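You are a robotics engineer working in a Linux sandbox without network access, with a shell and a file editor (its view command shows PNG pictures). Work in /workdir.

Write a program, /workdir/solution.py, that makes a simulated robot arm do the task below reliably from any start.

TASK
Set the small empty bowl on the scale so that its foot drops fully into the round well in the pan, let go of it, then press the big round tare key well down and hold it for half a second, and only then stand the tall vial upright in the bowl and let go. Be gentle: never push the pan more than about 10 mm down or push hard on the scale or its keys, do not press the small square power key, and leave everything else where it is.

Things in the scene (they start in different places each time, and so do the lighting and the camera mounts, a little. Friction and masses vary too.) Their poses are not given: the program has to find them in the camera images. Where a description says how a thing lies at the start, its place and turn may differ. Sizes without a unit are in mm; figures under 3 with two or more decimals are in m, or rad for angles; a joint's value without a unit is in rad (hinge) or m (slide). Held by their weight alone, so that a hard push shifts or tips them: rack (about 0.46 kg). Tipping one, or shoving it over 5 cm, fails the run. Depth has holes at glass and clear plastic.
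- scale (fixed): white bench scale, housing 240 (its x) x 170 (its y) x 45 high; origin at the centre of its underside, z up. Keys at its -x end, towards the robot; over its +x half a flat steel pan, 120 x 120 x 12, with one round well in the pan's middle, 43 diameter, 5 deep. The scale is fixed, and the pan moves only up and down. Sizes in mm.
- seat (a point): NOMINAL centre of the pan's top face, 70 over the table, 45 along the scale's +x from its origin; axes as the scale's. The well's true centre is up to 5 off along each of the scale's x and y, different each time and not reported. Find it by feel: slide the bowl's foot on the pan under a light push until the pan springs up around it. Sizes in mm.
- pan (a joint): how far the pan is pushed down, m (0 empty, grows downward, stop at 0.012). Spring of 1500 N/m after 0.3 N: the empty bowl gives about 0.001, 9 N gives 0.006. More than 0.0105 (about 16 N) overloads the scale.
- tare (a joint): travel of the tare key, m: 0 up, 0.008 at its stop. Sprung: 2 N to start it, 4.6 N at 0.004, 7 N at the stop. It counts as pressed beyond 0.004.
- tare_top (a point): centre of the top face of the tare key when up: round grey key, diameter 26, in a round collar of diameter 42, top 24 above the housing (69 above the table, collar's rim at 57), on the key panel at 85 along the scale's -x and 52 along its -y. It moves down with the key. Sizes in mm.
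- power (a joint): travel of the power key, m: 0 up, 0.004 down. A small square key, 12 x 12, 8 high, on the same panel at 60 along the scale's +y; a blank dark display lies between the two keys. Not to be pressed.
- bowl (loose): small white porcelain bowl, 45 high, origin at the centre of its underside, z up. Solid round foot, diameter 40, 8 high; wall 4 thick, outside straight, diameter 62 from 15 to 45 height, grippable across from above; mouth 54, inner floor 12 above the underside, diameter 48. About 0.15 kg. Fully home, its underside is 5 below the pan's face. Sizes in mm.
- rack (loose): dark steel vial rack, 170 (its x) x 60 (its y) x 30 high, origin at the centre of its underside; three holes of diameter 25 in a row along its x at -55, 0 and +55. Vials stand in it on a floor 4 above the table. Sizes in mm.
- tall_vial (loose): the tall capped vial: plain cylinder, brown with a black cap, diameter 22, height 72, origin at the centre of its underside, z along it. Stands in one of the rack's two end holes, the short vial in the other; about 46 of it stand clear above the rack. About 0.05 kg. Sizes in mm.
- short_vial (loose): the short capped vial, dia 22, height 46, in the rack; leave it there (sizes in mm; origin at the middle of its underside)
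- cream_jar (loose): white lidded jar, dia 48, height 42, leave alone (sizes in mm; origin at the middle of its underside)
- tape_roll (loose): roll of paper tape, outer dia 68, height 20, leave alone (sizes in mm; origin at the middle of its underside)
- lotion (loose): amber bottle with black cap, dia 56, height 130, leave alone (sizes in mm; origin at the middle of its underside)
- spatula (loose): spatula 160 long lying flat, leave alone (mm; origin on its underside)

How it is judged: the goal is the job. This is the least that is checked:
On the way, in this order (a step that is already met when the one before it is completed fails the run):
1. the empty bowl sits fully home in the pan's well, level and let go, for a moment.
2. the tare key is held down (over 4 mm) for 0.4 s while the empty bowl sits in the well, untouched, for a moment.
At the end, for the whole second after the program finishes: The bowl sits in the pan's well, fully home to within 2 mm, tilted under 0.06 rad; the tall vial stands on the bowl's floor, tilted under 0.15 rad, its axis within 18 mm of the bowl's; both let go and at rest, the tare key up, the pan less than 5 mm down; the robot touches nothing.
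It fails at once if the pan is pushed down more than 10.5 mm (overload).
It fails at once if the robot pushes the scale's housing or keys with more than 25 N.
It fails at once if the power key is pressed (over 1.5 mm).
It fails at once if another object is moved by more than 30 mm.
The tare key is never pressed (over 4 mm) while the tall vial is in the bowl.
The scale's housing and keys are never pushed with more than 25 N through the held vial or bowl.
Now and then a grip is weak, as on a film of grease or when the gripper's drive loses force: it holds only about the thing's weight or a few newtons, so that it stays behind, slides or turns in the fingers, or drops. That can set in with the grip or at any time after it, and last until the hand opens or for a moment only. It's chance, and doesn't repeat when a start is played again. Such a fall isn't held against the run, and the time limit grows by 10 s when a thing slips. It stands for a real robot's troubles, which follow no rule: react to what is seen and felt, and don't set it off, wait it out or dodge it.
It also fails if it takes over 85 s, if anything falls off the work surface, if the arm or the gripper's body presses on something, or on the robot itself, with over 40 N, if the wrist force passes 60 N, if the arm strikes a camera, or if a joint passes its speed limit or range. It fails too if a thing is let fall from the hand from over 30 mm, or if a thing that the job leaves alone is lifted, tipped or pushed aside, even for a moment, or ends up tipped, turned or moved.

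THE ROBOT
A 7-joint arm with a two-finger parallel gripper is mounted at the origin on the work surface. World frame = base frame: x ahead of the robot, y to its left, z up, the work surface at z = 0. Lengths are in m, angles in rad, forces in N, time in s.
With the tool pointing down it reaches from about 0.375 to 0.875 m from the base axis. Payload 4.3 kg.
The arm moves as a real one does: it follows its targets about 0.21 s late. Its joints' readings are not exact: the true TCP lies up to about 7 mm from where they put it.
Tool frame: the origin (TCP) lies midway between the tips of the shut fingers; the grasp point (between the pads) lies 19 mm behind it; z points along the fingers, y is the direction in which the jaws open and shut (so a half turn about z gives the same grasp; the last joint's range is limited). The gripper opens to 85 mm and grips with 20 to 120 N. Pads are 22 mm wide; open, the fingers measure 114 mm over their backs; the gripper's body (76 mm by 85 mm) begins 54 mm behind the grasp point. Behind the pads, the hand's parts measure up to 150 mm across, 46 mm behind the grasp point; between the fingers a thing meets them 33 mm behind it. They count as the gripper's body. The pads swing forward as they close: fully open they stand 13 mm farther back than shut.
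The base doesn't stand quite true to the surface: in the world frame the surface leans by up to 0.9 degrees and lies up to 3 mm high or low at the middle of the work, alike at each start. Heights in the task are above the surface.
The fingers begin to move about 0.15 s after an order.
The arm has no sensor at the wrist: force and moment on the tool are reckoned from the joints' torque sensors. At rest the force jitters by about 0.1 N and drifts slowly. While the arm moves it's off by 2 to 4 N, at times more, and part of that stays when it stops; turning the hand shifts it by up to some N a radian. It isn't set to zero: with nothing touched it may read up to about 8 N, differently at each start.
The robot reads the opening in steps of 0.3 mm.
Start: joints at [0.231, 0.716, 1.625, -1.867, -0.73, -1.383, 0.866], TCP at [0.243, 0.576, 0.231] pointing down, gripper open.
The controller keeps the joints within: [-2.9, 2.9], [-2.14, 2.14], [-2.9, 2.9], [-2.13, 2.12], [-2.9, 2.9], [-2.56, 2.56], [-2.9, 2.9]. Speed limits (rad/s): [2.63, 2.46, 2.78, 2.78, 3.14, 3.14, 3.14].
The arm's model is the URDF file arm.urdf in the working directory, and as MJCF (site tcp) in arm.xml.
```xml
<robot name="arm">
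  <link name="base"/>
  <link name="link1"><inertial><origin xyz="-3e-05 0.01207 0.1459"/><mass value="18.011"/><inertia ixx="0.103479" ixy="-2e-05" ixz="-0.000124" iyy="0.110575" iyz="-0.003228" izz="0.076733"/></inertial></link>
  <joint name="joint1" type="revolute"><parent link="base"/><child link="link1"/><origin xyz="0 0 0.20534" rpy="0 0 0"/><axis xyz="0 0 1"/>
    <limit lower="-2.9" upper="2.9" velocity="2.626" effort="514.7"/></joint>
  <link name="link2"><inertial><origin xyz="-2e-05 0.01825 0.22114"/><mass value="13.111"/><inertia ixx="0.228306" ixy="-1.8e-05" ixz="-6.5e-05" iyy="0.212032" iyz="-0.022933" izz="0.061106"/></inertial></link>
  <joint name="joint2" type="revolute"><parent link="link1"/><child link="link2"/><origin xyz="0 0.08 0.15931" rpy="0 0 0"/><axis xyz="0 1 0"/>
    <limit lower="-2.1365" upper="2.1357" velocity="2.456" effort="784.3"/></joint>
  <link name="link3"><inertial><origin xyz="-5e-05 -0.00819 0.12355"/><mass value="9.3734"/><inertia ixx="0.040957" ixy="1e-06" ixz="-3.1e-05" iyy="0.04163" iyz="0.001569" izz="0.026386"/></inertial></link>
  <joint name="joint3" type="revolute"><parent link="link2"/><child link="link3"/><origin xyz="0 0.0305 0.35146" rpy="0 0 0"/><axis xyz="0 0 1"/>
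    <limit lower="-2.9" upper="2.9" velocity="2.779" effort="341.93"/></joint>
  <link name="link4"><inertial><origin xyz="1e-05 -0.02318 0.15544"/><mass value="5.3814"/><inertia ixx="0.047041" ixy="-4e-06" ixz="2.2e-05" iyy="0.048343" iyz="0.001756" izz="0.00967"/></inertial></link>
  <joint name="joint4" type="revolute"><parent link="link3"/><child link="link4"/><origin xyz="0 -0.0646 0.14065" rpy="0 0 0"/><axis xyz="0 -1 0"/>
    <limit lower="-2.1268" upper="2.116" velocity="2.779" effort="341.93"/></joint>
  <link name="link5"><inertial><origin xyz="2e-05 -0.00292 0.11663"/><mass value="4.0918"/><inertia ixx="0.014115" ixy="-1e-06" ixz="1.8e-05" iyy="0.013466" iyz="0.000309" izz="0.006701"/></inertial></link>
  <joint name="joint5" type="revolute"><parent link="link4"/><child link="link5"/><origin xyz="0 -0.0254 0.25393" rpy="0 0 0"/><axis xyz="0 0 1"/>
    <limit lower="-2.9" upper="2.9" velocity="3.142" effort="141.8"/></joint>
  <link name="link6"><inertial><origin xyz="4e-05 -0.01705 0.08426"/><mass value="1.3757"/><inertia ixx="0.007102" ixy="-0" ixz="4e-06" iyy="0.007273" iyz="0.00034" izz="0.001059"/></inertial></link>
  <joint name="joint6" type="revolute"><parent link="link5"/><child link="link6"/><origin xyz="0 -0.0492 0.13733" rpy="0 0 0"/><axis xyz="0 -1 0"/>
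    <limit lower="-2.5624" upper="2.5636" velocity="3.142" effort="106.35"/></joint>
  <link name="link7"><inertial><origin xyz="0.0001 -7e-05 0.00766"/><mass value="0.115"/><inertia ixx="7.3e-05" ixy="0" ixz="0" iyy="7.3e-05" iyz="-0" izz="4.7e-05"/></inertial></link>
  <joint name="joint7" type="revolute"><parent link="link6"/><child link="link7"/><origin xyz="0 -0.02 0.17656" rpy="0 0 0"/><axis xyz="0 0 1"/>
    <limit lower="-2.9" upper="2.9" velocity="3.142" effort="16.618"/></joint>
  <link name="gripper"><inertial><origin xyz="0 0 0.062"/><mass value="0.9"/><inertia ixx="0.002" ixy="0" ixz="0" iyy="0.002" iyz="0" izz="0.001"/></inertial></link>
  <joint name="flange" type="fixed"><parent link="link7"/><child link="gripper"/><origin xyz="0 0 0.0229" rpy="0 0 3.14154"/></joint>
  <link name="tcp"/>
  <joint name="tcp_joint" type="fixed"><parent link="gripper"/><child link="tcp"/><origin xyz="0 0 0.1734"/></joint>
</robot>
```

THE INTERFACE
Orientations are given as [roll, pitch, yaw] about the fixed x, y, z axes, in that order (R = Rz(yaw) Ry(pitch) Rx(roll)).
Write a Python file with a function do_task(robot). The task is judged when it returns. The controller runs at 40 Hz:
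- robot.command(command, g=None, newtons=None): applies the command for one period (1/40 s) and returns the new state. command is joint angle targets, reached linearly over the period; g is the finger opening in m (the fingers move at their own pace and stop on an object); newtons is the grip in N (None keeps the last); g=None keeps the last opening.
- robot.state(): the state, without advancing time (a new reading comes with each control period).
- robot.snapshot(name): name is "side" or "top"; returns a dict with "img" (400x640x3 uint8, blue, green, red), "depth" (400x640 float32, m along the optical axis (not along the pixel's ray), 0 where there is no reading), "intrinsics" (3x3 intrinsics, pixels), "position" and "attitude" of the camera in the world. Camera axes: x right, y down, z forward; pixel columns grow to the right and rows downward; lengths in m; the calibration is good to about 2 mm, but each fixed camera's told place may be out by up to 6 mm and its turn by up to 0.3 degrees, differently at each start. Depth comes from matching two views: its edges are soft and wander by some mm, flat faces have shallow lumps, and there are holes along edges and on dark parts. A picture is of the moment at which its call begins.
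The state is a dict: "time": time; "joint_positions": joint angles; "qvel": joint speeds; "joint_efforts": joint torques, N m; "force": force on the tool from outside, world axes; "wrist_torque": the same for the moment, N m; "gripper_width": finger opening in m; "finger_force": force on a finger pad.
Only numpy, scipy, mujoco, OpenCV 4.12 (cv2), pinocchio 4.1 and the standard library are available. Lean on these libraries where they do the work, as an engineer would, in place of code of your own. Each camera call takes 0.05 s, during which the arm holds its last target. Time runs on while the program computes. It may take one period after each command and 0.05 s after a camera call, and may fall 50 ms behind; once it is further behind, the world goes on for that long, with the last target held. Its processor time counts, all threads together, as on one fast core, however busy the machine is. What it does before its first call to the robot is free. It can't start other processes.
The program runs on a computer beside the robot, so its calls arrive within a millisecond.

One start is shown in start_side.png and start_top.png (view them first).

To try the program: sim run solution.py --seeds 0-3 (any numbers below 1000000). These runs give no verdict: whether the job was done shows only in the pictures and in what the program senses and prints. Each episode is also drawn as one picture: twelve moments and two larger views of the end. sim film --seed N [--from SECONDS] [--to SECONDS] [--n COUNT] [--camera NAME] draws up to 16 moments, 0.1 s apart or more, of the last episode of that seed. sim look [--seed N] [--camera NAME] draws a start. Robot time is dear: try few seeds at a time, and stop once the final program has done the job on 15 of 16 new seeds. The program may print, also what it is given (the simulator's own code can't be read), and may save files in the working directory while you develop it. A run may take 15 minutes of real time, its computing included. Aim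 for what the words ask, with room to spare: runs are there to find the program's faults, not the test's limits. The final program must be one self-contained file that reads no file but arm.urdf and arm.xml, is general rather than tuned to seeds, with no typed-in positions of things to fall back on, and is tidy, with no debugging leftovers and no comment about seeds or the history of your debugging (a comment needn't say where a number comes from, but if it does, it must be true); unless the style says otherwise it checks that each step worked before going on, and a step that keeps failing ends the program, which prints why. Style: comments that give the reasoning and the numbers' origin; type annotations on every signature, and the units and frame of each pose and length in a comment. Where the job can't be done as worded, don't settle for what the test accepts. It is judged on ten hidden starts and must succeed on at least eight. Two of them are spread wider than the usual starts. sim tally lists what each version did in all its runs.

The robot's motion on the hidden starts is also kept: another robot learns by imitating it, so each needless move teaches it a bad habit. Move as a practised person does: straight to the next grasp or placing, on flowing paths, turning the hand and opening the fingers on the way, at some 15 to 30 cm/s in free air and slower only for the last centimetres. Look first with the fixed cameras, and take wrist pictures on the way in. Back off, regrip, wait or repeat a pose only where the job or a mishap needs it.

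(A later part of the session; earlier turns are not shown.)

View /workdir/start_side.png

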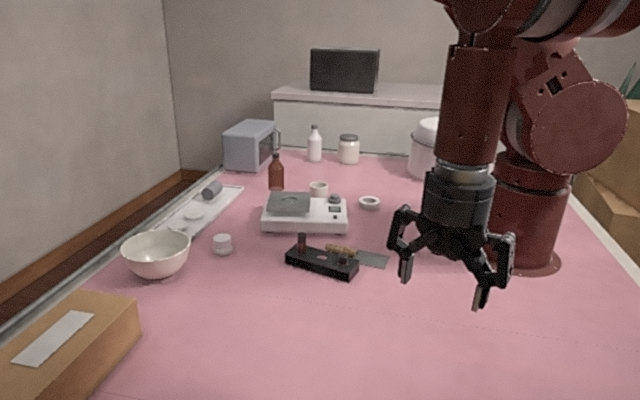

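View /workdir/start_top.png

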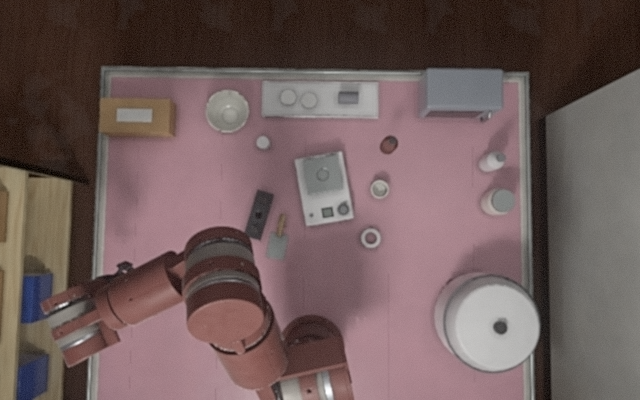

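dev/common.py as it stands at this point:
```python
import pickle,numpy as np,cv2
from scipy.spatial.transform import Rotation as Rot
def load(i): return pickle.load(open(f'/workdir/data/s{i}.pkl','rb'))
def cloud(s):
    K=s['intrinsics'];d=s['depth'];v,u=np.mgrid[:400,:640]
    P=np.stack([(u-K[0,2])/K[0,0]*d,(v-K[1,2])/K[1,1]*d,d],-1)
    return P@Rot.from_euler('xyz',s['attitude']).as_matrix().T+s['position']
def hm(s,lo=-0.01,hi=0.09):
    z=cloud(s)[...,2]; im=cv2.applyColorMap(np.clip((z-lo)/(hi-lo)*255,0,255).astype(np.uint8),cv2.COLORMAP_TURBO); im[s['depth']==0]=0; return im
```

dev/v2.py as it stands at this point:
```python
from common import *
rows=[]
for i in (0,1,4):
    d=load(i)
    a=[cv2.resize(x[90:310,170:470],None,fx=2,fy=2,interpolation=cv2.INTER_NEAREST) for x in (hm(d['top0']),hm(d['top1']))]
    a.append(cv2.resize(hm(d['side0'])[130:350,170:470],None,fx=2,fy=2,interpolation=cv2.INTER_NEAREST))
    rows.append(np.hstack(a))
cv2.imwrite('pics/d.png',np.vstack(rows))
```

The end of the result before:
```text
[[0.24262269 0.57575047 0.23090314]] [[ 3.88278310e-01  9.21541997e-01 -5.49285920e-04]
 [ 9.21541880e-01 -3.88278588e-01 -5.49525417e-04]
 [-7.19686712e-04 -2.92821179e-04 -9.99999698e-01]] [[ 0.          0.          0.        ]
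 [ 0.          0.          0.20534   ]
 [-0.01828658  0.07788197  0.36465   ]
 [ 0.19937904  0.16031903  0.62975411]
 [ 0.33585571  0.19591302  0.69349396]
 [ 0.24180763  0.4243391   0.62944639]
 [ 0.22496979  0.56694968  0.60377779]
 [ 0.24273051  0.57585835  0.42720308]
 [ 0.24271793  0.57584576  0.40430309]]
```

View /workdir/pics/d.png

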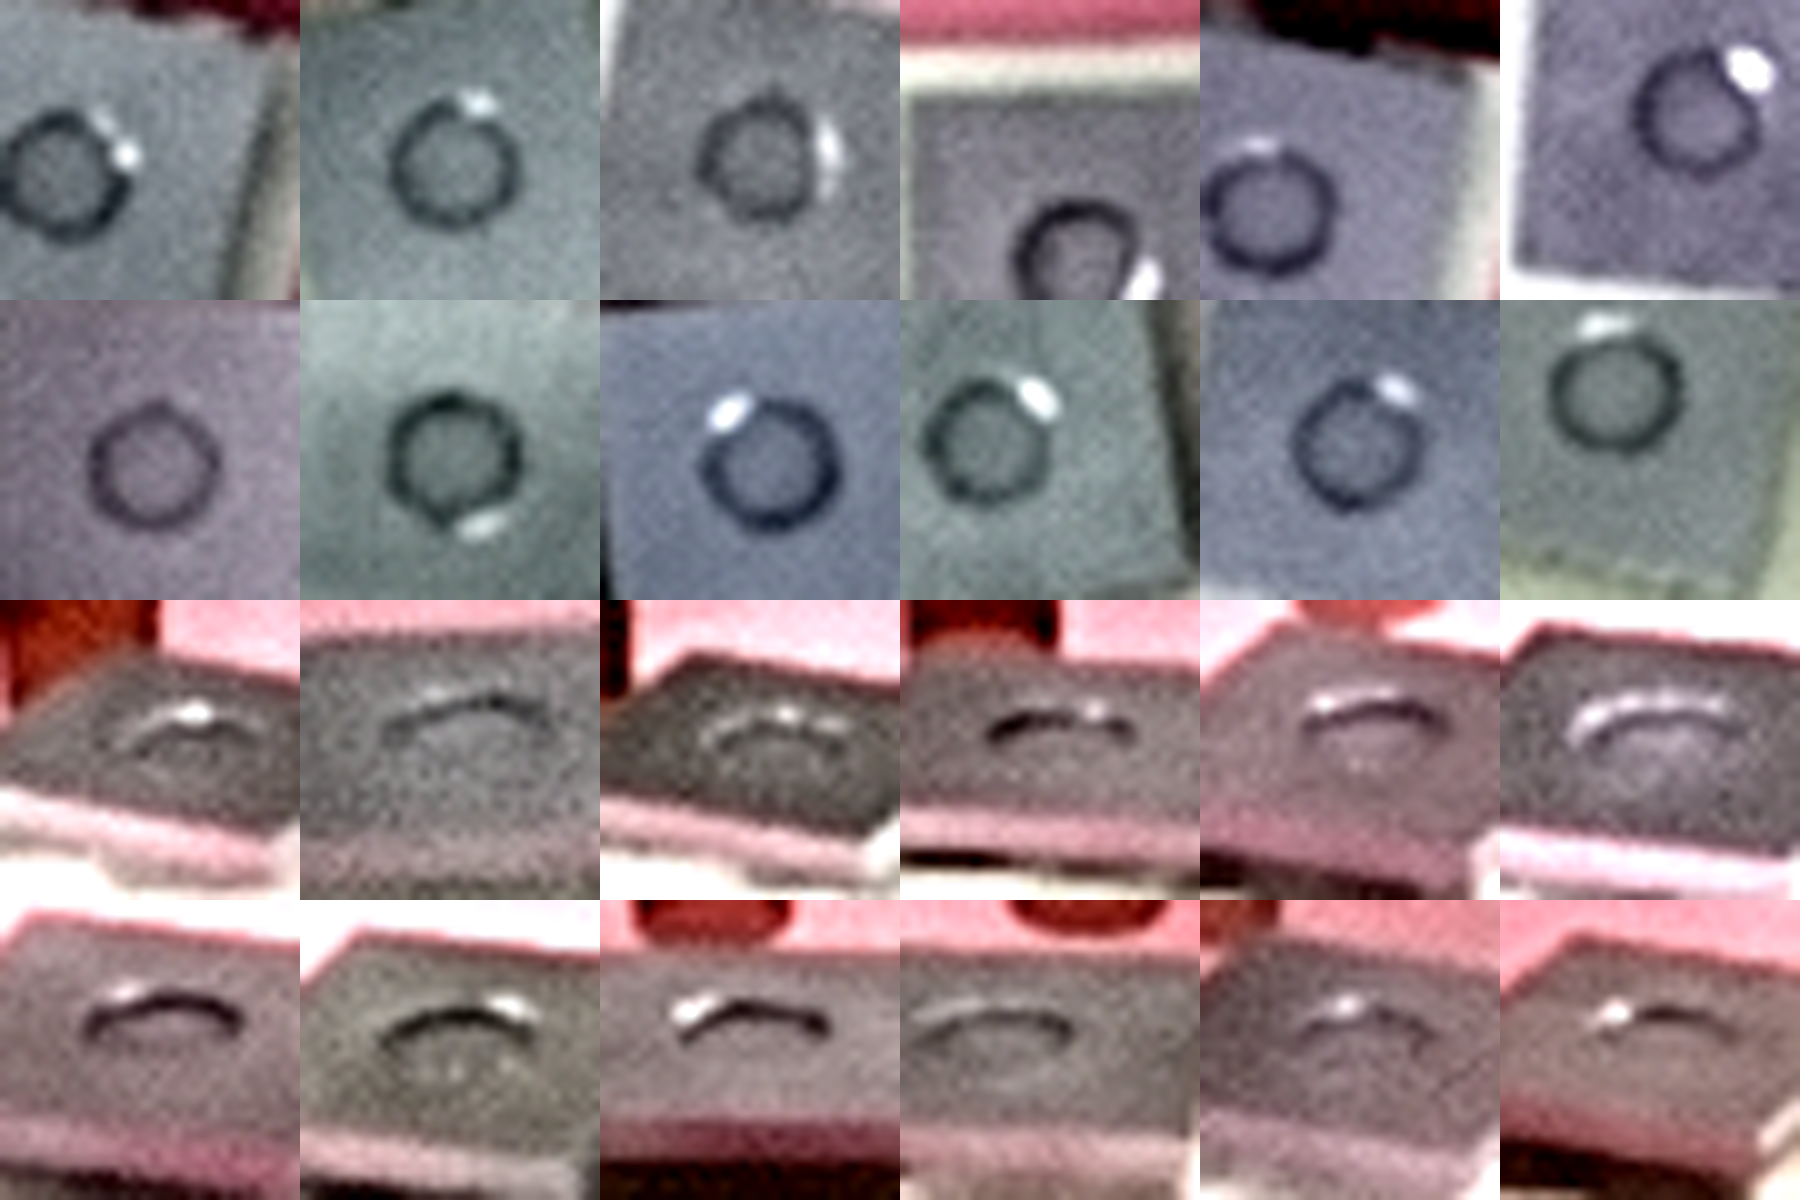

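```bash
cd /workdir; cat > dev/perc.py <<'E'
from __future__ import annotations
from dataclasses import dataclass
from typing import Any, Callable, Iterator
import cv2
import mujoco
import numpy as np
from scipy.spatial.transform import Rotation

cv2.setNumThreads(1)
Array = np.ndarray
Pose = tuple[Array, Array]
UP = np.array([0.0, 0.0, 1.0])

class Failure(Exception):
    pass

def turn(vector):
    return cv2.Rodrigues(np.asarray(vector, float))[0]

def ring(radius, z, count=24):
    a = np.arange(count) * 2 * np.pi / count
    return np.c_[radius * np.cos(a), radius * np.sin(a), np.full(count, z)]

def lattice(xs, ys, zs):
    return np.stack(np.meshgrid(xs, ys, zs, indexing="ij"), -1).reshape(-1, 3).astype(float)

LAYOUT = {
    "top": [0.0035] * 3 + [0.002] * 3 + [0.004],
    "side": [0.0035] * 3 + [0.002] * 3 + [0.004],
    "surface": [0.002, 0.011, 0.011],
    "joints": [0.002] * 7,
    "tool": [0.0007] * 3,
    "scale": [0.02, 0.02, 0.1],
    "well": [0.003, 0.003],
    "bowl": [0.02, 0.02],
    "rack": [0.02, 0.02, 0.1],
    "vial": [0.0007, 0.0007],
}
MIDDLE = np.array([0.55, 0.0, 0.0])

class View:
    def __init__(self, name, shot):
        self.name = name
        self.depth = shot["depth"]
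        self.k = np.asarray(shot["intrinsics"], float)
        self.rotation = Rotation.from_euler("xyz", shot["attitude"]).as_matrix()
        self.position = np.asarray(shot["position"], float)
        self.image = shot["img"].astype(np.float32)
        self.grey = cv2.cvtColor(self.image, cv2.COLOR_BGR2GRAY)

    def learn(self, axis):
        self.tint = cv2.transform(self.image, axis[None].astype(np.float32))
        self.tableness = cv2.blur(self.tint, (2,2))*0 + cv2.GaussianBlur(self.tint,(0,0),0.7) / (cv2.GaussianBlur(self.grey,(0,0),0.7) + 10)

def sample(image, uv):
    m = uv.reshape(-1, 1, 2).astype(np.float32)
    return cv2.remap(image, m, None, cv2.INTER_CUBIC, borderMode=cv2.BORDER_REPLICATE).reshape(uv.shape[:-1])

def pick(image, uv):
    u = np.clip(np.rint(uv[..., 0]).astype(np.intp), 0, image.shape[1] - 1)
    v = np.clip(np.rint(uv[..., 1]).astype(np.intp), 0, image.shape[0] - 1)
    return image[v, u]

class World:
    def __init__(self):
        self.at = {}
        n = 0
        for name, s in LAYOUT.items():
            self.at[name] = slice(n, n + len(s)); n += len(s)
        self.x = np.zeros(n)
        self.cov = np.diag(np.concatenate(list(LAYOUT.values())) ** 2)

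    def reset(self, name, value):
        at = self.at[name]
        self.x[at] = value
        self.cov[at, :] = 0; self.cov[:, at] = 0
        self.cov[at, at] = np.diag(np.square(LAYOUT[name]))

    def camera(self, view, x):
        e = x[self.at[view.name]]
        return turn(e[3:6]) @ view.rotation, view.position + e[:3]

    def surface(self, x):
        z, sx, sy = x[self.at["surface"]]
        r = turn([sy, -sx, 0.0])
        return r, MIDDLE + z * UP - r @ MIDDLE

    def standing(self, name, x):
        v = x[self.at[name]]
        r, p = self.surface(x)
        return (r @ turn([0, 0, v[2]]) if len(v) > 2 else r), p + r[:, :2] @ v[:2]

    def well(self, x):
        r, p = self.standing("scale", x)
        return r, p + r @ (np.array([0.045, 0, 0.070]) + np.r_[x[self.at["well"]], 0])

    def project(self, view, pose, points, x=None):
        rc, pc = self.camera(view, self.x if x is None else x)
        local = points @ (pose[0].T @ rc) + (pose[1] - pc) @ rc
        return local[..., :2] / local[..., 2:] * view.k[0, 0] + view.k[:2, 2], local[..., 2]

    def cloud(self, view, step=1, x=None):
        x = self.x if x is None else x
        d = view.depth[::step, ::step] * (1 + x[self.at[view.name]][6])
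        v, u = np.mgrid[:view.depth.shape[0]:step, :view.depth.shape[1]:step]
        local = np.stack([(u - view.k[0, 2]) / view.k[0, 0] * d, (v - view.k[1, 2]) / view.k[1, 1] * d, d], -1)
        rc, pc = self.camera(view, x); rs, ps = self.surface(x)
        return local @ (rc.T @ rs) + (pc - ps) @ rs

    def slope(self, function):
        base = function(self.x)
        jac = np.empty((len(base), len(self.x)))
        for i in range(len(self.x)):
            x = self.x.copy(); x[i] += 1e-5
            jac[:, i] = (function(x) - base) / 1e-5
        return base, jac

    def absorb(self, jac, error, noise):
        gain = np.linalg.solve(jac @ self.cov @ jac.T + noise, jac @ self.cov).T
        self.x = self.x + gain @ error
        self.cov = self.cov - gain @ jac @ self.cov
        self.cov = (self.cov + self.cov.T) / 2

    def fit_surface(self, view):
        p = self.cloud(view, 4)
        ok = (view.depth[::4, ::4] > 0) & (abs(p[..., 0] - 0.52) < 0.28) & (abs(p[..., 1]) < 0.5) & (abs(p[..., 2]) < 0.03)
        p = p[ok]; a = np.c_[np.ones(len(p)), p[:, :2]]
        keep = np.ones(len(p), bool)
        for _ in range(4):
            w = np.linalg.lstsq(a[keep], p[keep, 2], rcond=None)[0]
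            e = p[:, 2] - a @ w
            keep = abs(e) < 2.3 * e[keep].std()
        colour = np.median(view.image[::4, ::4][ok][keep], axis=0)
        spots = lattice([0.35, 0.7], [-0.3, 0.3], [0.0])
        spots[:, 2] = w[0] + spots[:, :2] @ w[1:]
        rc, pc = self.camera(view, self.x); rs, ps = self.surface(self.x)
        local = (spots @ rs.T + ps - pc) @ rc / (1 + self.x[self.at[view.name]][6])
        def heights(x):
            rc, pc = self.camera(view, x); rs, ps = self.surface(x)
            return (local * (1 + x[self.at[view.name]][6]) @ rc.T + pc - ps) @ rs[:, 2]
        h, jac = self.slope(heights)
        self.absorb(jac, -h, np.eye(4) * (0.0012 if view.name=="top" else 0.0008) ** 2)
        return colour

    def outline(self, view, pose, corners, spacing=1.5):
        uv, _ = self.project(view, pose, corners)
        hull = cv2.convexHull(uv.astype(np.float32), returnPoints=False)[:, 0]
        nxt = np.roll(hull, -1)
        side = uv[nxt] - uv[hull]
        length = np.linalg.norm(side, axis=1)
        ends = np.cumsum(length)
        s = np.arange(spacing / 2, ends[-1], spacing)
        i = np.searchsorted(ends, s)
        share = (1 - (ends[i] - s) / length[i])[:, None]
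        normals = np.c_[side[i, 1], -side[i, 0]] / length[i, None]
        return corners[hull[i]] * (1 - share) + corners[nxt[i]] * share, normals

    def align(self, view, pose_of, points, normals, finder, reaches=(5, 2.5, 1.5), commit=True):
        """edge fit"""
        pose = pose_of(self.x)
        uv0, _ = self.project(view, pose, points)
        # body motion relative to camera, 6 dof
        rc0, pc0 = self.camera(view, self.x)
        r0 = rc0.T @ pose[0]
        def relative(x):
            r, p = pose_of(x); rc, pc = self.camera(view, x)
            d = r0.T @ rc.T @ r
            return np.r_[r0.T @ rc.T @ (p - pc), d[2, 1], d[0, 2], d[1, 0]]
        _, jac = self.slope(relative)
        basis = np.empty((len(points), 9))
        for i, e in enumerate(np.eye(6) * 1e-5):
            uv, _ = self.project(view, pose, points + e[:3] + np.cross(e[3:], points))
            basis[:, i] = ((uv - uv0) * normals).sum(1) / 1e-5
        basis[:, 6:8] = normals; basis[:, 8] = 1
        prior = np.zeros((9, 9)); prior[:6, :6] = jac @ self.cov @ jac.T
        prior[6:, 6:] = np.diag(np.square([0.12, 0.12, 0.3]))
        shift = np.zeros(9)
        for reach in reaches:
            guess = basis @ shift
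            found, ok = finder(view, uv0 + normals * guess[:, None], normals, reach)
            found = found + guess
            for _ in range(3):
                w = ok / (1 + ((found - basis @ shift) / (0.3 * reach)) ** 2) ** 2 / 0.5 ** 2
                info = basis.T @ (basis * w[:, None]); pull = basis.T @ (w * found)
                shift = np.linalg.solve(np.eye(9) + prior @ info, prior @ pull)
        res = found - basis @ shift
        good = ok & (abs(res) < 0.7)
        self.last = dict(uv=uv0 + normals * (basis @ shift)[:, None], seen=uv0 + normals * found[:, None], ok=ok, good=good, shift=shift, rms=res[good].std() if good.any() else 9, res=res, pts=points, found=found)
        if commit and good.sum() >= 8:
            solve = np.linalg.inv(np.eye(9) + info @ prior)
            lever = self.cov @ jac.T
            self.x = self.x + lever @ (solve @ pull)[:6]
            self.cov = self.cov - lever @ (solve @ info)[:6, :6] @ lever.T
            self.cov = (self.cov + self.cov.T) / 2
        return good.mean()

def peak(strength, steps):
    i = np.clip(strength.argmax(1), 1, len(steps) - 2); rows = np.arange(len(i))
    a, b, c = strength[rows, i - 1], strength[rows, i], strength[rows, i + 1]
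    ok = (b >= a) & (b >= c)
    return steps[i] + (steps[1] - steps[0]) * np.clip(0.5 * (a - c) / np.minimum(a - 2 * b + c, -1e-6), -1, 1), b, ok

def profile(image, uv, normals, steps):
    along = normals[:, ::-1] * [0.6, -0.6]
    line = uv[:, None] + normals[:, None] * steps[:, None]
    return (sample(image, line + along[:, None]) + sample(image, line - along[:, None])) / 2

def table_edge(view, uv, normals, reach):
    steps = np.arange(-reach - 1.5, reach + 1.6, 0.5)
    p = profile(view.tint, uv, normals, steps)
    offset, rise, ok = peak(p[:, 4:] - p[:, :-4], steps[2:-2])
    edge = uv + normals * offset[:, None]
    outside = pick(view.tableness, edge + 2.5 * normals)
    return offset, ok & (outside > 0.65) & (outside < 1.4) & (rise > 0.25 * pick(view.tint, edge + 2.5 * normals))

def dark_edge(view, uv, normals, reach):
    steps = np.arange(-reach - 1, reach + 1.1, 0.5)
    p = profile(view.grey, uv, normals, steps)
    offset, rise, ok = peak(p[:, 2:] - p[:, :-2], steps[1:-1])
    return offset, ok & (rise > 8)

def dark_line(view, uv, normals, reach):
    steps = np.arange(-reach - 2, reach + 2.1, 0.5)
    p = profile(view.grey, uv, normals, steps)
    level = np.median(p)
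    offset, dip, ok = peak((p[:, 6:] + p[:, :-6]) / 2 - p[:, 3:-3], steps[3:-3])
    return offset, ok & (dip > 2) & (p.max(1) < level + 18)

def search(world, views, places, yaws, solid, around, wanted):
    surface = world.surface(world.x)
    best = (-9, None)
    table=[]
    for yaw in yaws:
        r = turn([0, 0, yaw])
        pts = (np.c_[places, np.zeros(len(places))][:, None] + np.vstack([solid, around]) @ r.T)
        total = 0; seen = 0
        for view in views:
            uv, z = world.project(view, surface, pts)
            d = pick(view.depth, uv)
            is_table = pick(view.is_table, uv)
            visible = ~((d > 0) & (d < z - 0.07))
            n = len(solid)
            a = np.where(is_table[:, :n], -2.0, pick(wanted[view.name], uv[:, :n]) * ((abs(d - z)[:, :n] < 0.05) | (d[:, :n] == 0)))
            total = total + (a * visible[:, :n]).mean(1) + (is_table * visible)[:, n:].mean(1) 
            seen = seen + visible[:, :n].mean(1) + visible[:, n:].mean(1)
        table.append(total / (seen + 0.4))
    table=np.array(table)
    j,i = np.unravel_index(table.argmax(), table.shape)
    world.table=table;world.places=places
    return np.r_[places[i], yaws[j]], table[j,i]

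def cells(points, size):
    return np.unique(np.rint(points[:, :2] / size).astype(int) @ [1, 1j]).view(float).reshape(-1, 2) * size

HOUSING = lattice([-0.12, 0.12], [-0.085, 0.085], [0.008, 0.044])
PAN = lattice([-0.015, 0.105], [-0.06, 0.06], [0.058, 0.070])
COLLAR = np.vstack([ring(0.021, 0.045), ring(0.021, 0.057), ring(0.013, 0.069)]) + [-0.085, -0.052, 0]
BOWL = np.vstack([ring(0.02, 0), ring(0.031, 0.015), ring(0.031, 0.0445)])
RACK = lattice([-0.085, 0.085], [-0.03, 0.03], [0, 0.03])
VIAL = np.vstack([ring(0.011, 0), ring(0.011, 0.072)])

def survey(top, side, log=lambda *a: None):
    w = World(); views = [top, side]
    for v in views:
        colour = w.fit_surface(v)
        axis = colour - colour.mean(); axis = axis / (axis @ colour) * (colour @ [0.114, 0.587, 0.299] + 10)
        v.learn(axis); v.axis=axis
        v.is_table = (v.tableness > 0.55) & (v.tableness < 1.6)
        v.level = colour @ [0.114, 0.587, 0.299]
    # scale
    p = w.cloud(top)
    work = lambda p, v: (v.depth > 0) & (p[..., 0] > 0.2) & (p[..., 0] < 0.95) & (abs(p[..., 1]) < 0.6)
    mask = (work(p, top) & (p[..., 2] > 0.025) & (p[..., 2] < 0.1) & ~top.is_table).astype(np.uint8)
    mask = cv2.morphologyEx(cv2.morphologyEx(mask, cv2.MORPH_CLOSE, np.ones((3, 3))), cv2.MORPH_OPEN, cv2.getStructuringElement(cv2.MORPH_ELLIPSE,(25, 25)))
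    n, label = cv2.connectedComponents(mask)
    best = None
    for i in range(1, n):
        q = p[(label == i) & (top.depth > 0)]
        centre, size, angle = cv2.minAreaRect(q[:, :2].astype(np.float32))
        miss = abs(max(size) - 0.24) + abs(min(size) - 0.17)
        if best is None or miss < best[0]:
            yaw = np.radians(angle + (0 if size[0] > size[1] else 90))
            if np.dot((q[:, :2] - centre) @ [np.cos(yaw), np.sin(yaw)], q[:, 2] - q[:, 2].mean()) < 0: yaw += np.pi
            best = miss, [*centre, (yaw+np.pi)%(2*np.pi)-np.pi]
    log('scale', best)
    w.reset("scale", best[1])
    scale = lambda x: w.standing("scale", x)
    def fit(tag, view, pose_of, corners, finder, keep=None, **kw):
        pts, nrm = w.outline(view, pose_of(w.x), corners)
        if keep is not None:
            k = keep(pts, nrm); pts, nrm = pts[k], nrm[k]
        g = w.align(view, pose_of, pts, nrm, finder, **kw)
        log(tag, view, g, w.last)
    fit('hous', top, scale, HOUSING, table_edge)
    fit('hous', side, scale, np.vstack([HOUSING]), table_edge, lambda p, n: p[:, 2] > 0.009, reaches=(7,4,2,1.5))
    fit('pan', side, scale, PAN, dark_edge, reaches=(2,1.5))
    fit('collar', side, scale, COLLAR, dark_edge, reaches=(2,1.5))
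    fit('collar', top, scale, COLLAR, dark_edge, reaches=(2,1.5))
    fit('well', top, w.well, ring(0.0205, -0.003, 48), dark_line, reaches=(3,2,1.5))
    clouds = [w.cloud(v) for v in views]
    r, o = turn([0, 0, w.x[w.at['scale']][2]]), np.r_[w.x[w.at['scale']][:2], 0]
    def raised(masks):
        q = np.vstack([p[work(p, v) & (p[..., 2] > 0.016) & (p[..., 2] < 0.05) & masks[v.name]] for p, v in zip(clouds, views)])
        local = (q - o) @ r
        return q[(abs(local[:, 0]) > 0.135) | (abs(local[:, 1]) > 0.1)]
    pale = {v.name: (v.tableness < 0.55) & (v.grey > 0.45 * v.level) for v in views}
    dark = {v.name: (v.grey < 0.62 * v.level) & ~v.is_table for v in views}
    q = cells(raised(pale), 0.02)
    places = cells((q[:, None] + lattice(*[np.arange(-4, 5) * 0.006] * 2, [0])[:, :2]).reshape(-1, 2), 0.006)
    solid = np.vstack([ring(0.026, 0.041, 12), ring(0.024, 0.018, 6), ring(0.006,0.014,6)])
    around = np.vstack([ring(0.044, 0.015, 12)])
    pose, score = search(w, views, places, [0.0], solid, around, pale)
    far = np.linalg.norm(w.places - pose[:2], axis=1) > 0.06
    log('bowl', len(places), pose, score, w.table[:, far].max(), w.places[far][w.table[:, far].max(0).argmax()])
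    w.reset('bowl', pose[:2])
    for v in views: fit('bowl', v, lambda x: w.standing('bowl', x), BOWL, table_edge, reaches=(4,2,1.5))
    places = cells(raised(dark), 0.01)
    solid = lattice(np.linspace(-0.075, 0.075, 6), [-0.02, 0.02], [0.028])
    around = np.vstack([lattice([-0.06, 0, 0.06], [-0.048, 0.048], [0.015]), lattice([-0.102, 0.102], [-0.015, 0.015], [0.015])])
    pose, score = search(w, views, places, np.radians(np.arange(-90, 90, 7.5)), solid, around, dark)
    far = np.linalg.norm(w.places - pose[:2], axis=1) > 0.12
    log('rack', len(places), pose, score, w.table[:, far].max() if far.any() else 0)
    w.reset('rack', pose)
    for v in views: fit('rack', v, lambda x: w.standing('rack', x), RACK, table_edge)
    return w
E
cat > dev/t1.py <<'E'
from common import *
from perc import *
import time
np.set_printoptions(precision=3,suppress=True,linewidth=200)
tiles=[]
for i in range(12):
    d=load(i); print('---',i); row=[]
    def log(tag,*a):
        if isinstance(a[0],View):
            v,g,L=a; print('  ',tag,v.name,'%.2f rms %.2f'%(g,L['rms']),L['shift'][6:],L['shift'][:3]*1000)
            c=(L['uv'].max(0)+L['uv'].min(0))/2; h=np.ptp(L['uv'],axis=0).max()/2+6; f=90/h
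            im=cv2.warpAffine(v.image,np.array([[f,0,90-f*c[0]],[0,f,90-f*c[1]]]),(180,180),flags=cv2.INTER_CUBIC).clip(0,255).astype(np.uint8)
            for p,s,gd,ok in zip(L['uv'],L['seen'],L['good'],L['ok']):
                cv2.circle(im,tuple(((p-c)*f+90).round().astype(int)),0,(255,0,0),-1)
                if ok: cv2.circle(im,tuple(((s-c)*f+90).round().astype(int)),1,(0,255,0) if gd else (0,0,255),-1)
            row.append(im)
        else: print(tag,*a)
    t=time.process_time(); w=survey(View('top',d['top0']),View('side',d['side0']),log); print('t',time.process_time()-t)
    for k in('top','side','surface','well'): print(k,w.x[w.at[k]]*1000)
    tiles.append(np.hstack(row))
cv2.imwrite('pics/d.png',np.vstack(tiles[:7]))
E
OMP_NUM_THREADS=1 python dev/t1.py
```

View /workdir/pics/d.png

```text
--- 0
scale (0.009450193643569943, [0.6338337659835815, -0.08881497383117676, np.float64(-0.2503698993488559)])
   hous top 0.94 rms 0.30 [ 0.    -0.001  0.231] [-0.112 -0.156 -0.554]
   hous side 0.25 rms 0.25 [ 0.009  0.005 -0.083] [-7.519 -3.239 -0.523]
   pan side 0.29 rms 0.18 [-0.033  0.052 -0.466] [ 0.573  0.507 -0.777]
   collar side 0.71 rms 0.28 [-0.037 -0.062 -0.373] [ 2.358 -2.221 -0.611]
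   collar top 1.00 rms 0.20 [ 0.025 -0.003 -0.328] [ 0.058 -0.106 -0.085]
   well top 0.80 rms 0.19 [-0.014 -0.024 -0.381] [3.75  3.585 0.084]
bowl 7328 [ 0.426 -0.372  0.   ] 0.7818532818532818 0.6473214285714285 [0.798 0.3  ]
   bowl top 0.85 rms 0.19 [ 0.     0.    -0.474] [-0.607  0.716 -0.314]
   bowl side 0.28 rms 0.11 [ 0.002  0.017 -0.143] [-0.085 -0.01  -0.171]
rack 142 [ 0.5    0.4   -0.262] 0.7386363636363635 0.12015503875968991
   rack top 0.86 rms 0.25 [-0.   -0.   -0.22] [ 2.571 -1.772  0.076]
   rack side 0.72 rms 0.19 [-0.003 -0.003 -0.577] [ 1.886 -2.397 -0.985]
t 0.142367874
top [-1.284 -2.33  -0.103 -1.132  1.036  0.123 -0.129]
side [ 1.352  2.548  4.377 -1.654 -1.266  0.466  3.224]
surface [ -1.396 -13.237  13.006]
well [3.672 3.504]
--- 1
scale (0.005343314409255978, [0.6101590394973755, 0.11507629603147507, np.float64(0.23853314698886274)])
   hous top 0.96 rms 0.26 [-0.    -0.001  0.025] [-2.753 -0.688 -1.428]
   hous side 0.53 rms 0.24 [-0.002 -0.004 -0.275] [ 3.748 -5.713  0.082]
   pan side 0.69 rms 0.18 [ 0.085 -0.013 -0.229] [-0.248 -1.523 -0.666]
   collar side 0.66 rms 0.24 [-0.062 -0.    -0.322] [ 0.245 -1.13  -0.623]
   collar top 0.96 rms 0.22 [ 0.03  -0.04  -0.261] [ 0.174 -0.165 -0.18 ]
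   well top 0.92 rms 0.19 [ 0.005  0.01  -0.332] [-1.947 -0.372 -0.235]
bowl 6684 [0.438 0.342 0.   ] 0.7051282051282052 0.6944444444444444 [ 0.654 -0.618]
   bowl top 0.67 rms 0.34 [-0.001  0.    -0.276] [-0.502  3.546 -0.155]
   bowl side 0.46 rms 0.32 [-0.002 -0.017 -0.218] [ 0.325 -1.104 -0.259]
rack 206 [ 0.4   -0.28   0.131] 0.45454545454545453 0.3891402714932127
   rack top 0.92 rms 0.24 [ 0.002 -0.002 -0.232] [ 11.813 -10.283   0.158]
   rack side 0.78 rms 0.33 [-0.001  0.019 -0.331] [ 0.056 -0.336 -0.411]
t 0.16009423
top [ 1.734 -3.077  0.466 -3.949 -1.51  -0.617  1.151]
side [-2.108  3.427  2.746  1.473  0.322 -0.062  2.049]
surface [ -1.049 -10.63   11.457]
well [-1.971 -0.4  ]
--- 2
scale (0.00690188646316528, [0.6001588702201843, -0.11152451485395432, np.float64(-0.1928703872012818)])
   hous top 0.97 rms 0.28 [-0.003 -0.002  0.216] [-1.647  1.474 -1.146]
   hous side 0.27 rms 0.26 [ 0.004  0.006 -0.118] [-4.288 -1.126 -0.564]
   pan side 0.44 rms 0.24 [-0.04   0.052 -0.201] [ 0.562  0.045 -0.749]
   collar side 1.00 rms 0.20 [-0.016 -0.018 -0.477] [ 0.701 -0.968 -0.357]
   collar top 0.92 rms 0.23 [ 0.019  0.044 -0.387] [-0.254 -0.101  0.439]
   well top 0.80 rms 0.23 [-0.011 -0.009 -0.448] [ 1.229  2.269 -0.097]
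bowl 6880 [ 0.594 -0.324  0.   ] 0.8333333333333333 0.7019438444924405 [ 0.666 -0.618]
   bowl top 0.77 rms 0.29 [ 0.     0.    -0.062] [-1.362  1.335 -0.054]
   bowl side 0.51 rms 0.28 [-0.004 -0.023 -0.018] [ 0.133 -0.084  0.111]
rack 153 [0.52  0.37  0.131] 0.6439393939393938 0.1865079365079365
   rack top 0.92 rms 0.27 [-0.001 -0.    -0.069] [4.323 2.36  0.473]
   rack side 0.79 rms 0.22 [-0.023  0.018 -0.504] [ 1.59   0.185 -0.429]
t 0.120780801
top [-0.548 -0.388  0.253 -0.713 -0.553 -0.64   2.698]
side [ 0.505  0.202  2.465 -0.763  0.386  0.87   2.058]
surface [-0.887 -6.26  13.482]
well [1.34  2.273]
--- 3
scale (0.0060293340682983365, [0.572901725769043, -0.05533546954393387, np.float64(0.026366950945087453)])
   hous top 0.94 rms 0.21 [-0.    -0.     0.247] [-2.085  1.614  0.088]
   hous side 0.40 rms 0.24 [ 0.     0.031 -0.379] [-0.167  5.778 -2.466]
   pan side 0.24 rms 0.17 [ 0.038  0.033 -0.165] [-0.241 -0.227 -0.6  ]
   collar side 0.79 rms 0.25 [-0.009  0.023 -0.316] [ 0.161 -0.426 -0.305]
   collar top 0.96 rms 0.21 [ 0.033 -0.028 -0.316] [ 0.153 -0.154 -0.227]
   well top 0.80 rms 0.17 [ 0.005  0.02  -0.354] [-3.655 -0.851 -0.329]
bowl 7111 [ 0.456 -0.21   0.   ] 0.7822410147991543 0.7071960297766748 [ 0.666 -0.624]
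   bowl top 0.95 rms 0.34 [ 0.001 -0.    -0.201] [ 1.599 -3.002 -0.113]
   bowl side 0.38 rms 0.23 [ 0.042  0.026 -0.177] [-0.984  0.566  0.113]
rack 156 [0.46  0.19  0.393] 0.5795454545454545 0.1891891891891892
   rack top 0.92 rms 0.25 [-0.001  0.001 -0.054] [-5.699  6.09   0.019]
   rack side 0.72 rms 0.26 [ 0.018  0.082 -0.546] [-0.036  2.744  0.248]
t 0.11911089799999997
top [-0.626  3.06  -0.584 -0.964 -0.441 -0.046  7.388]
side [ 0.926 -3.33  -0.635  2.1    0.414  0.162  6.499]
surface [ 0.398 -9.106  8.725]
well [-3.717 -0.693]
--- 4
scale (0.0026188904047012296, [0.5887103080749512, 0.0018375739455223083, np.float64(-0.221829734052859)])
   hous top 0.90 rms 0.30 [-0.    -0.001  0.372] [-2.008  1.985 -0.572]
   hous side 0.25 rms 0.22 [-0.002  0.002 -0.165] [ 1.382 -0.935 -0.435]
   pan side 0.63 rms 0.14 [-0.01  -0.032 -0.205] [ 0.58  -0.936  0.124]
   collar side 1.00 rms 0.19 [ 0.013  0.03  -0.611] [-0.052  0.044 -0.085]
   collar top 1.00 rms 0.27 [ 0.046 -0.064 -0.307] [ 0.475 -0.12  -0.766]
   well top 0.84 rms 0.16 [ 0.012 -0.003 -0.185] [ 1.065 -1.988 -0.048]
bowl 6504 [ 0.846 -0.612  0.   ] 0.6651376146788991 0.6454918032786884 [0.756 0.3  ]
   bowl top 0.32 rms 0.38 [-0.001  0.001 -0.   ] [-3.13   5.399 -0.09 ]
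   bowl side 0.00 rms 9.00 [0. 0. 0.] [0. 0. 0.]
rack 135 [ 0.48  -0.32   0.262] 0.24621212121212122 0.2159090909090909
   rack top 0.94 rms 0.23 [ 0.001  0.    -0.464] [-5.649  3.337  0.279]
   rack side 0.69 rms 0.24 [-0.032  0.013 -0.466] [ 0.918 -1.353 -0.635]
t 0.11437270199999994
top [ 0.329 -1.482  1.303 -1.566 -0.313  0.757 -1.466]
side [-0.023  1.272  1.81  -0.104 -0.455 -0.716  0.97 ]
surface [ -1.017 -12.067  13.849]
well [ 1.112 -1.881]
--- 5
scale (0.00760967671871185, [0.5711237192153931, 0.09917102009057999, np.float64(-0.14288019037940458)])
   hous top 0.90 rms 0.25 [-0.001  0.001  0.389] [-0.739 -2.295  1.455]
   hous side 0.42 rms 0.30 [-0.003  0.006 -0.138] [-0.569  1.341 -0.953]
   pan side 0.30 rms 0.15 [-0.024 -0.022 -0.157] [ 0.228 -0.093  0.214]
   collar side 0.78 rms 0.27 [ 0.051  0.016 -0.449] [-0.602  0.427  0.258]
   collar top 0.92 rms 0.14 [-0.017  0.021 -0.33 ] [-0.119  0.069 -0.007]
   well top 0.76 rms 0.15 [ 0.003  0.026 -0.369] [-4.734 -0.975 -0.418]
bowl 7447 [ 0.474 -0.156  0.   ] 0.8238636363636362 0.7416267942583732 [ 0.66  -0.624]
   bowl top 0.89 rms 0.25 [ 0.001 -0.    -0.171] [ 0.022 -5.177 -0.089]
   bowl side 0.48 rms 0.23 [-0.018  0.002 -0.296] [ 0.548 -0.414 -0.235]
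rack 132 [0.54  0.37  0.393] 0.5871212121212122 0.2486486486486487
   rack top 0.88 rms 0.28 [-0.    -0.001 -0.352] [ 3.714  2.763 -0.835]
   rack side 0.84 rms 0.20 [ 0.044  0.023 -0.638] [-2.715 -2.261 -1.556]
t 0.11914708699999998
top [-0.754 -0.558  0.387  0.075 -0.426  2.33  -2.787]
side [ 0.825  0.827  0.81  -0.954  0.331 -2.021  4.105]
surface [-0.391 -9.18  13.35 ]
well [-4.849 -0.978]
--- 6
scale (0.007330932021141073, [0.591937780380249, 0.07390235364437103, np.float64(-0.06247589496049599)])
   hous top 0.94 rms 0.25 [-0.     0.     0.062] [-1.197  0.084  0.198]
   hous side 0.29 rms 0.20 [-0.004  0.009 -0.245] [ 2.095  1.302 -1.134]
   pan side 0.29 rms 0.16 [-0.017 -0.001  0.013] [0.117 0.335 0.094]
   collar side 0.91 rms 0.19 [ 0.052 -0.004 -0.667] [-0.78   0.315  0.371]
   collar top 1.00 rms 0.26 [-0.043 -0.091 -0.261] [ 0.555  0.291 -1.375]
   well top 1.00 rms 0.16 [-0.008 -0.025 -0.46 ] [4.599 1.8   0.057]
bowl 5836 [ 0.846 -0.606  0.   ] 0.6512605042016806 0.6314699792960662 [0.882 0.246]
   bowl top 0.27 rms 0.31 [ 0.    -0.     0.003] [ 0.441 -0.616  0.015]
   bowl side 0.00 rms 9.00 [-0.003 -0.002 -0.02 ] [0.243 0.14  0.071]
rack 120 [0.46 0.36 0.  ] 0.6599190283400809 0.17829457364341084
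   rack top 0.66 rms 0.19 [-0.    -0.    -0.461] [ 2.622 -1.043 -0.287]
   rack side 0.74 rms 0.26 [ 0.019  0.029 -0.396] [-1.482  1.095  0.13 ]
t 0.109600527
top [-0.304  0.844  1.187  0.525 -0.379  0.735  2.623]
side [ 0.283 -0.907 -0.81  -0.289  0.32  -0.674  1.257]
surface [-0.123 -6.256 11.304]
well [4.454 1.796]
--- 7
scale (0.01332746088504791, [0.6130585670471191, 0.055986449122428894, np.float64(-0.13972740712291554)])
   hous top 0.88 rms 0.27 [ 0.    -0.001  0.357] [-1.614 -1.639 -0.551]
   hous side 0.55 rms 0.24 [-0.006 -0.03  -0.05 ] [  7.348 -11.118   2.61 ]
   pan side 0.32 rms 0.22 [0.009 0.029 0.22 ] [-0.305  0.397 -0.222]
   collar side 0.06 rms 0.20 [-0.003  0.008  0.038] [ 0.048 -0.036 -0.088]
   collar top 1.00 rms 0.27 [-0.06  -0.038 -0.335] [ 0.262  0.33  -0.928]
   well top 0.64 rms 0.18 [-0.025 -0.002 -0.172] [-0.493  4.739 -0.033]
bowl 7913 [0.51  0.246 0.   ] 0.6534090909090908 0.6496062992125984 [0.768 0.318]
   bowl top 0.95 rms 0.34 [-0.001  0.    -0.141] [-4.028  1.857 -0.092]
   bowl side 0.18 rms 0.23 [ 0.024 -0.002 -0.118] [-1.103  0.181  0.256]
rack 171 [ 0.53 -0.39  0.  ] 0.28409090909090906 0.17054263565891473
   rack top 0.89 rms 0.27 [ 0.001 -0.002 -0.327] [14.393 -6.112 -0.389]
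   rack side 0.44 rms 0.27 [0.024 0.288 0.068] [-0.712 -0.931 -4.914]
t 0.12214595100000003
top [ 1.549 -6.179 -1.639 -0.953 -0.625 -0.978 -1.251]
side [-1.947  6.655  0.446 -2.059 -0.082  0.477  1.575]
surface [ 0.39  -5.85  13.202]
well [-0.939  4.868]
--- 8
scale (0.009683411717414853, [0.558938205242157, -0.05663219839334488, np.float64(0.1571477430243684)])
   hous top 0.92 rms 0.29 [-0.003 -0.001  0.29 ] [-0.922  2.252 -0.591]
   hous side 0.34 rms 0.26 [ 0.003 -0.002 -0.206] [-1.916 -3.198 -0.014]
   pan side 0.25 rms 0.13 [-0.003  0.011 -0.149] [ 0.037  0.107 -0.247]
   collar side 0.54 rms 0.38 [-0.03  -0.013 -0.231] [ 0.181 -0.64  -0.224]
   collar top 0.85 rms 0.23 [ 0.045 -0.055 -0.196] [ 0.27  -0.246 -0.279]
   well top 0.88 rms 0.12 [ 0.007 -0.024 -0.268] [ 4.301 -1.744  0.087]
bowl 5554 [0.804 0.324 0.   ] 0.6299212598425198 0.6163021868787276 [0.864 0.366]
   bowl top 0.23 rms 0.31 [-0.001  0.     0.027] [-0.866  5.839  0.043]
   bowl side 0.00 rms 9.00 [0. 0. 0.] [0. 0. 0.]
rack 131 [ 0.52   0.19  -0.131] 0.3409090909090909 0.21925133689839574
   rack top 0.96 rms 0.24 [-0.001  0.    -0.307] [-2.812  1.586 -0.084]
   rack side 0.35 rms 0.21 [ 0.016  0.036 -0.417] [-0.555 -0.14  -0.409]
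t 0.10884144499999993
top [-0.511 -1.572  0.441 -1.274  0.253  0.499  2.133]
side [ 0.714  1.38  -0.84   0.593 -0.403 -0.233  2.569]
surface [  0.13  -10.835   9.331]
well [ 4.16  -1.637]
--- 9
scale (0.003947358727455136, [0.6196626424789429, 0.014649756252765656, np.float64(0.12704753125131596)])
   hous top 0.93 rms 0.27 [-0.    -0.001  0.112] [-1.191  0.596 -0.938]
   hous side 0.42 rms 0.26 [-0.001  0.003 -0.288] [-2.615 -2.456 -0.636]
   pan side 0.45 rms 0.22 [-0.094  0.018 -0.642] [ 0.84  -0.708 -0.737]
   collar side 0.69 rms 0.16 [ 0.006 -0.011 -0.433] [-0.03  -0.145  0.024]
   collar top 1.00 rms 0.20 [ 0.025  0.001 -0.229] [-0.042 -0.106  0.119]
   well top 0.80 rms 0.19 [-0.022 -0.01  -0.451] [ 2.562  3.721 -0.009]
bowl 6292 [ 0.552 -0.24   0.   ] 0.8333333333333334 0.6568364611260055 [ 0.87  -0.402]
   bowl top 0.79 rms 0.27 [ 0.     0.    -0.119] [-0.606  1.405 -0.078]
   bowl side 0.41 rms 0.26 [ 0.014  0.006 -0.244] [-0.298 -0.075 -0.046]
rack 101 [0.41 0.35 0.  ] 0.36764705882352944 0.1212121212121212
   rack top 0.38 rms 0.23 [-0.    -0.001 -0.115] [11.755  2.323 -0.049]
   rack side 0.66 rms 0.22 [ 0.049 -0.003 -0.388] [-3.071 -0.318  0.371]
t 0.11013865700000003
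top [-1.307 -1.495  1.275  0.457  1.264  2.184 -0.013]
side [ 1.273  1.359  5.013 -3.247 -1.494 -1.683 -1.8  ]
surface [ -2.053 -11.311  14.071]
well [2.205 3.659]
--- 10
scale (0.00548185050487518, [0.5694209337234497, -0.0147361159324646, np.float64(-0.16044014250100602)])
   hous top 0.92 rms 0.27 [ 0.    -0.001  0.207] [-1.545 -1.036 -0.444]
   hous side 0.30 rms 0.24 [-0.013 -0.006  0.062] [11.597  3.16   0.635]
   pan side 0.34 rms 0.18 [-0.001 -0.034  0.153] [ 0.649 -1.168  0.373]
   collar side 0.14 rms 0.44 [ 0.004 -0.004 -0.023] [-0.078  0.05   0.063]
   collar top 1.00 rms 0.17 [ 0.022 -0.084 -0.285] [ 0.519 -0.02  -1.007]
   well top 0.92 rms 0.18 [ 0.017  0.005 -0.36 ] [-0.246 -3.195 -0.201]
bowl 6376 [ 0.66  -0.624  0.   ] 0.7159353348729792 0.6659619450317124 [ 0.516 -0.618]
   bowl top 0.41 rms 0.28 [ 0.001 -0.001 -0.149] [ 8.233 -3.685 -0.021]
   bowl side 0.00 rms 9.00 [0. 0. 0.] [0. 0. 0.]
rack 163 [ 0.92  -0.37   0.393] 0.33185840707964603 0.20833333333333334
   rack top 0.10 rms 0.24 [ 0.    -0.001  0.023] [ 6.759 -3.548  0.102]
   rack side 0.00 rms 9.00 [-0.    -0.005 -0.033] [-0.012 -0.058  0.097]
t 0.11223733899999999
top [ 3.285 -0.104  0.881 -0.766 -1.112 -0.024  2.344]
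side [-3.876  0.192  2.792 -0.679 -0.564 -1.382 -4.248]
surface [-1.2   -8.824 14.361]
well [-0.263 -3.127]
--- 11
scale (0.006585217714309671, [0.541581928730011, -0.0881921723484993, np.float64(-0.21120918078367623)])
   hous top 0.95 rms 0.25 [ 0.    -0.001  0.196] [ 1.027  0.942 -0.519]
   hous side 0.35 rms 0.29 [-0.023 -0.017  0.159] [20.543  4.226  1.697]
   pan side 0.44 rms 0.12 [-0.031  0.002 -0.453] [ 1.15  -0.607 -0.296]
   collar side 0.39 rms 0.44 [ 0.005 -0.008 -0.1  ] [-0.098 -0.048  0.065]
   collar top 1.00 rms 0.21 [ 0.005 -0.002 -0.383] [ 0.032 -0.027 -0.165]
   well top 0.72 rms 0.24 [-0.024  0.008 -0.214] [-2.357  4.041 -0.172]
bowl 6220 [0.744 0.252 0.   ] 0.6496062992125984 0.6299212598425197 [0.804 0.27 ]
   bowl top 0.15 rms 0.27 [-0.     0.     0.024] [-0.756  3.174  0.024]
   bowl side 0.00 rms 9.00 [0. 0. 0.] [0. 0. 0.]
rack 132 [ 0.46 -0.42  0.  ] 0.26515151515151514 0.13953488372093026
   rack top 0.93 rms 0.25 [ 0.001  0.001 -0.53 ] [-7.962  1.728  0.309]
   rack side 0.51 rms 0.23 [ 0.003 -0.015 -0.357] [-0.121 -0.191  0.035]
t 0.11219826900000007
top [ 6.635 -0.863 -0.393  1.209 -3.749 -0.057  4.201]
side [-6.821  0.852 -2.915 -0.996  1.061 -2.208 -1.036]
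surface [ 1.08  -9.654 12.469]
well [-2.322  3.941]
```

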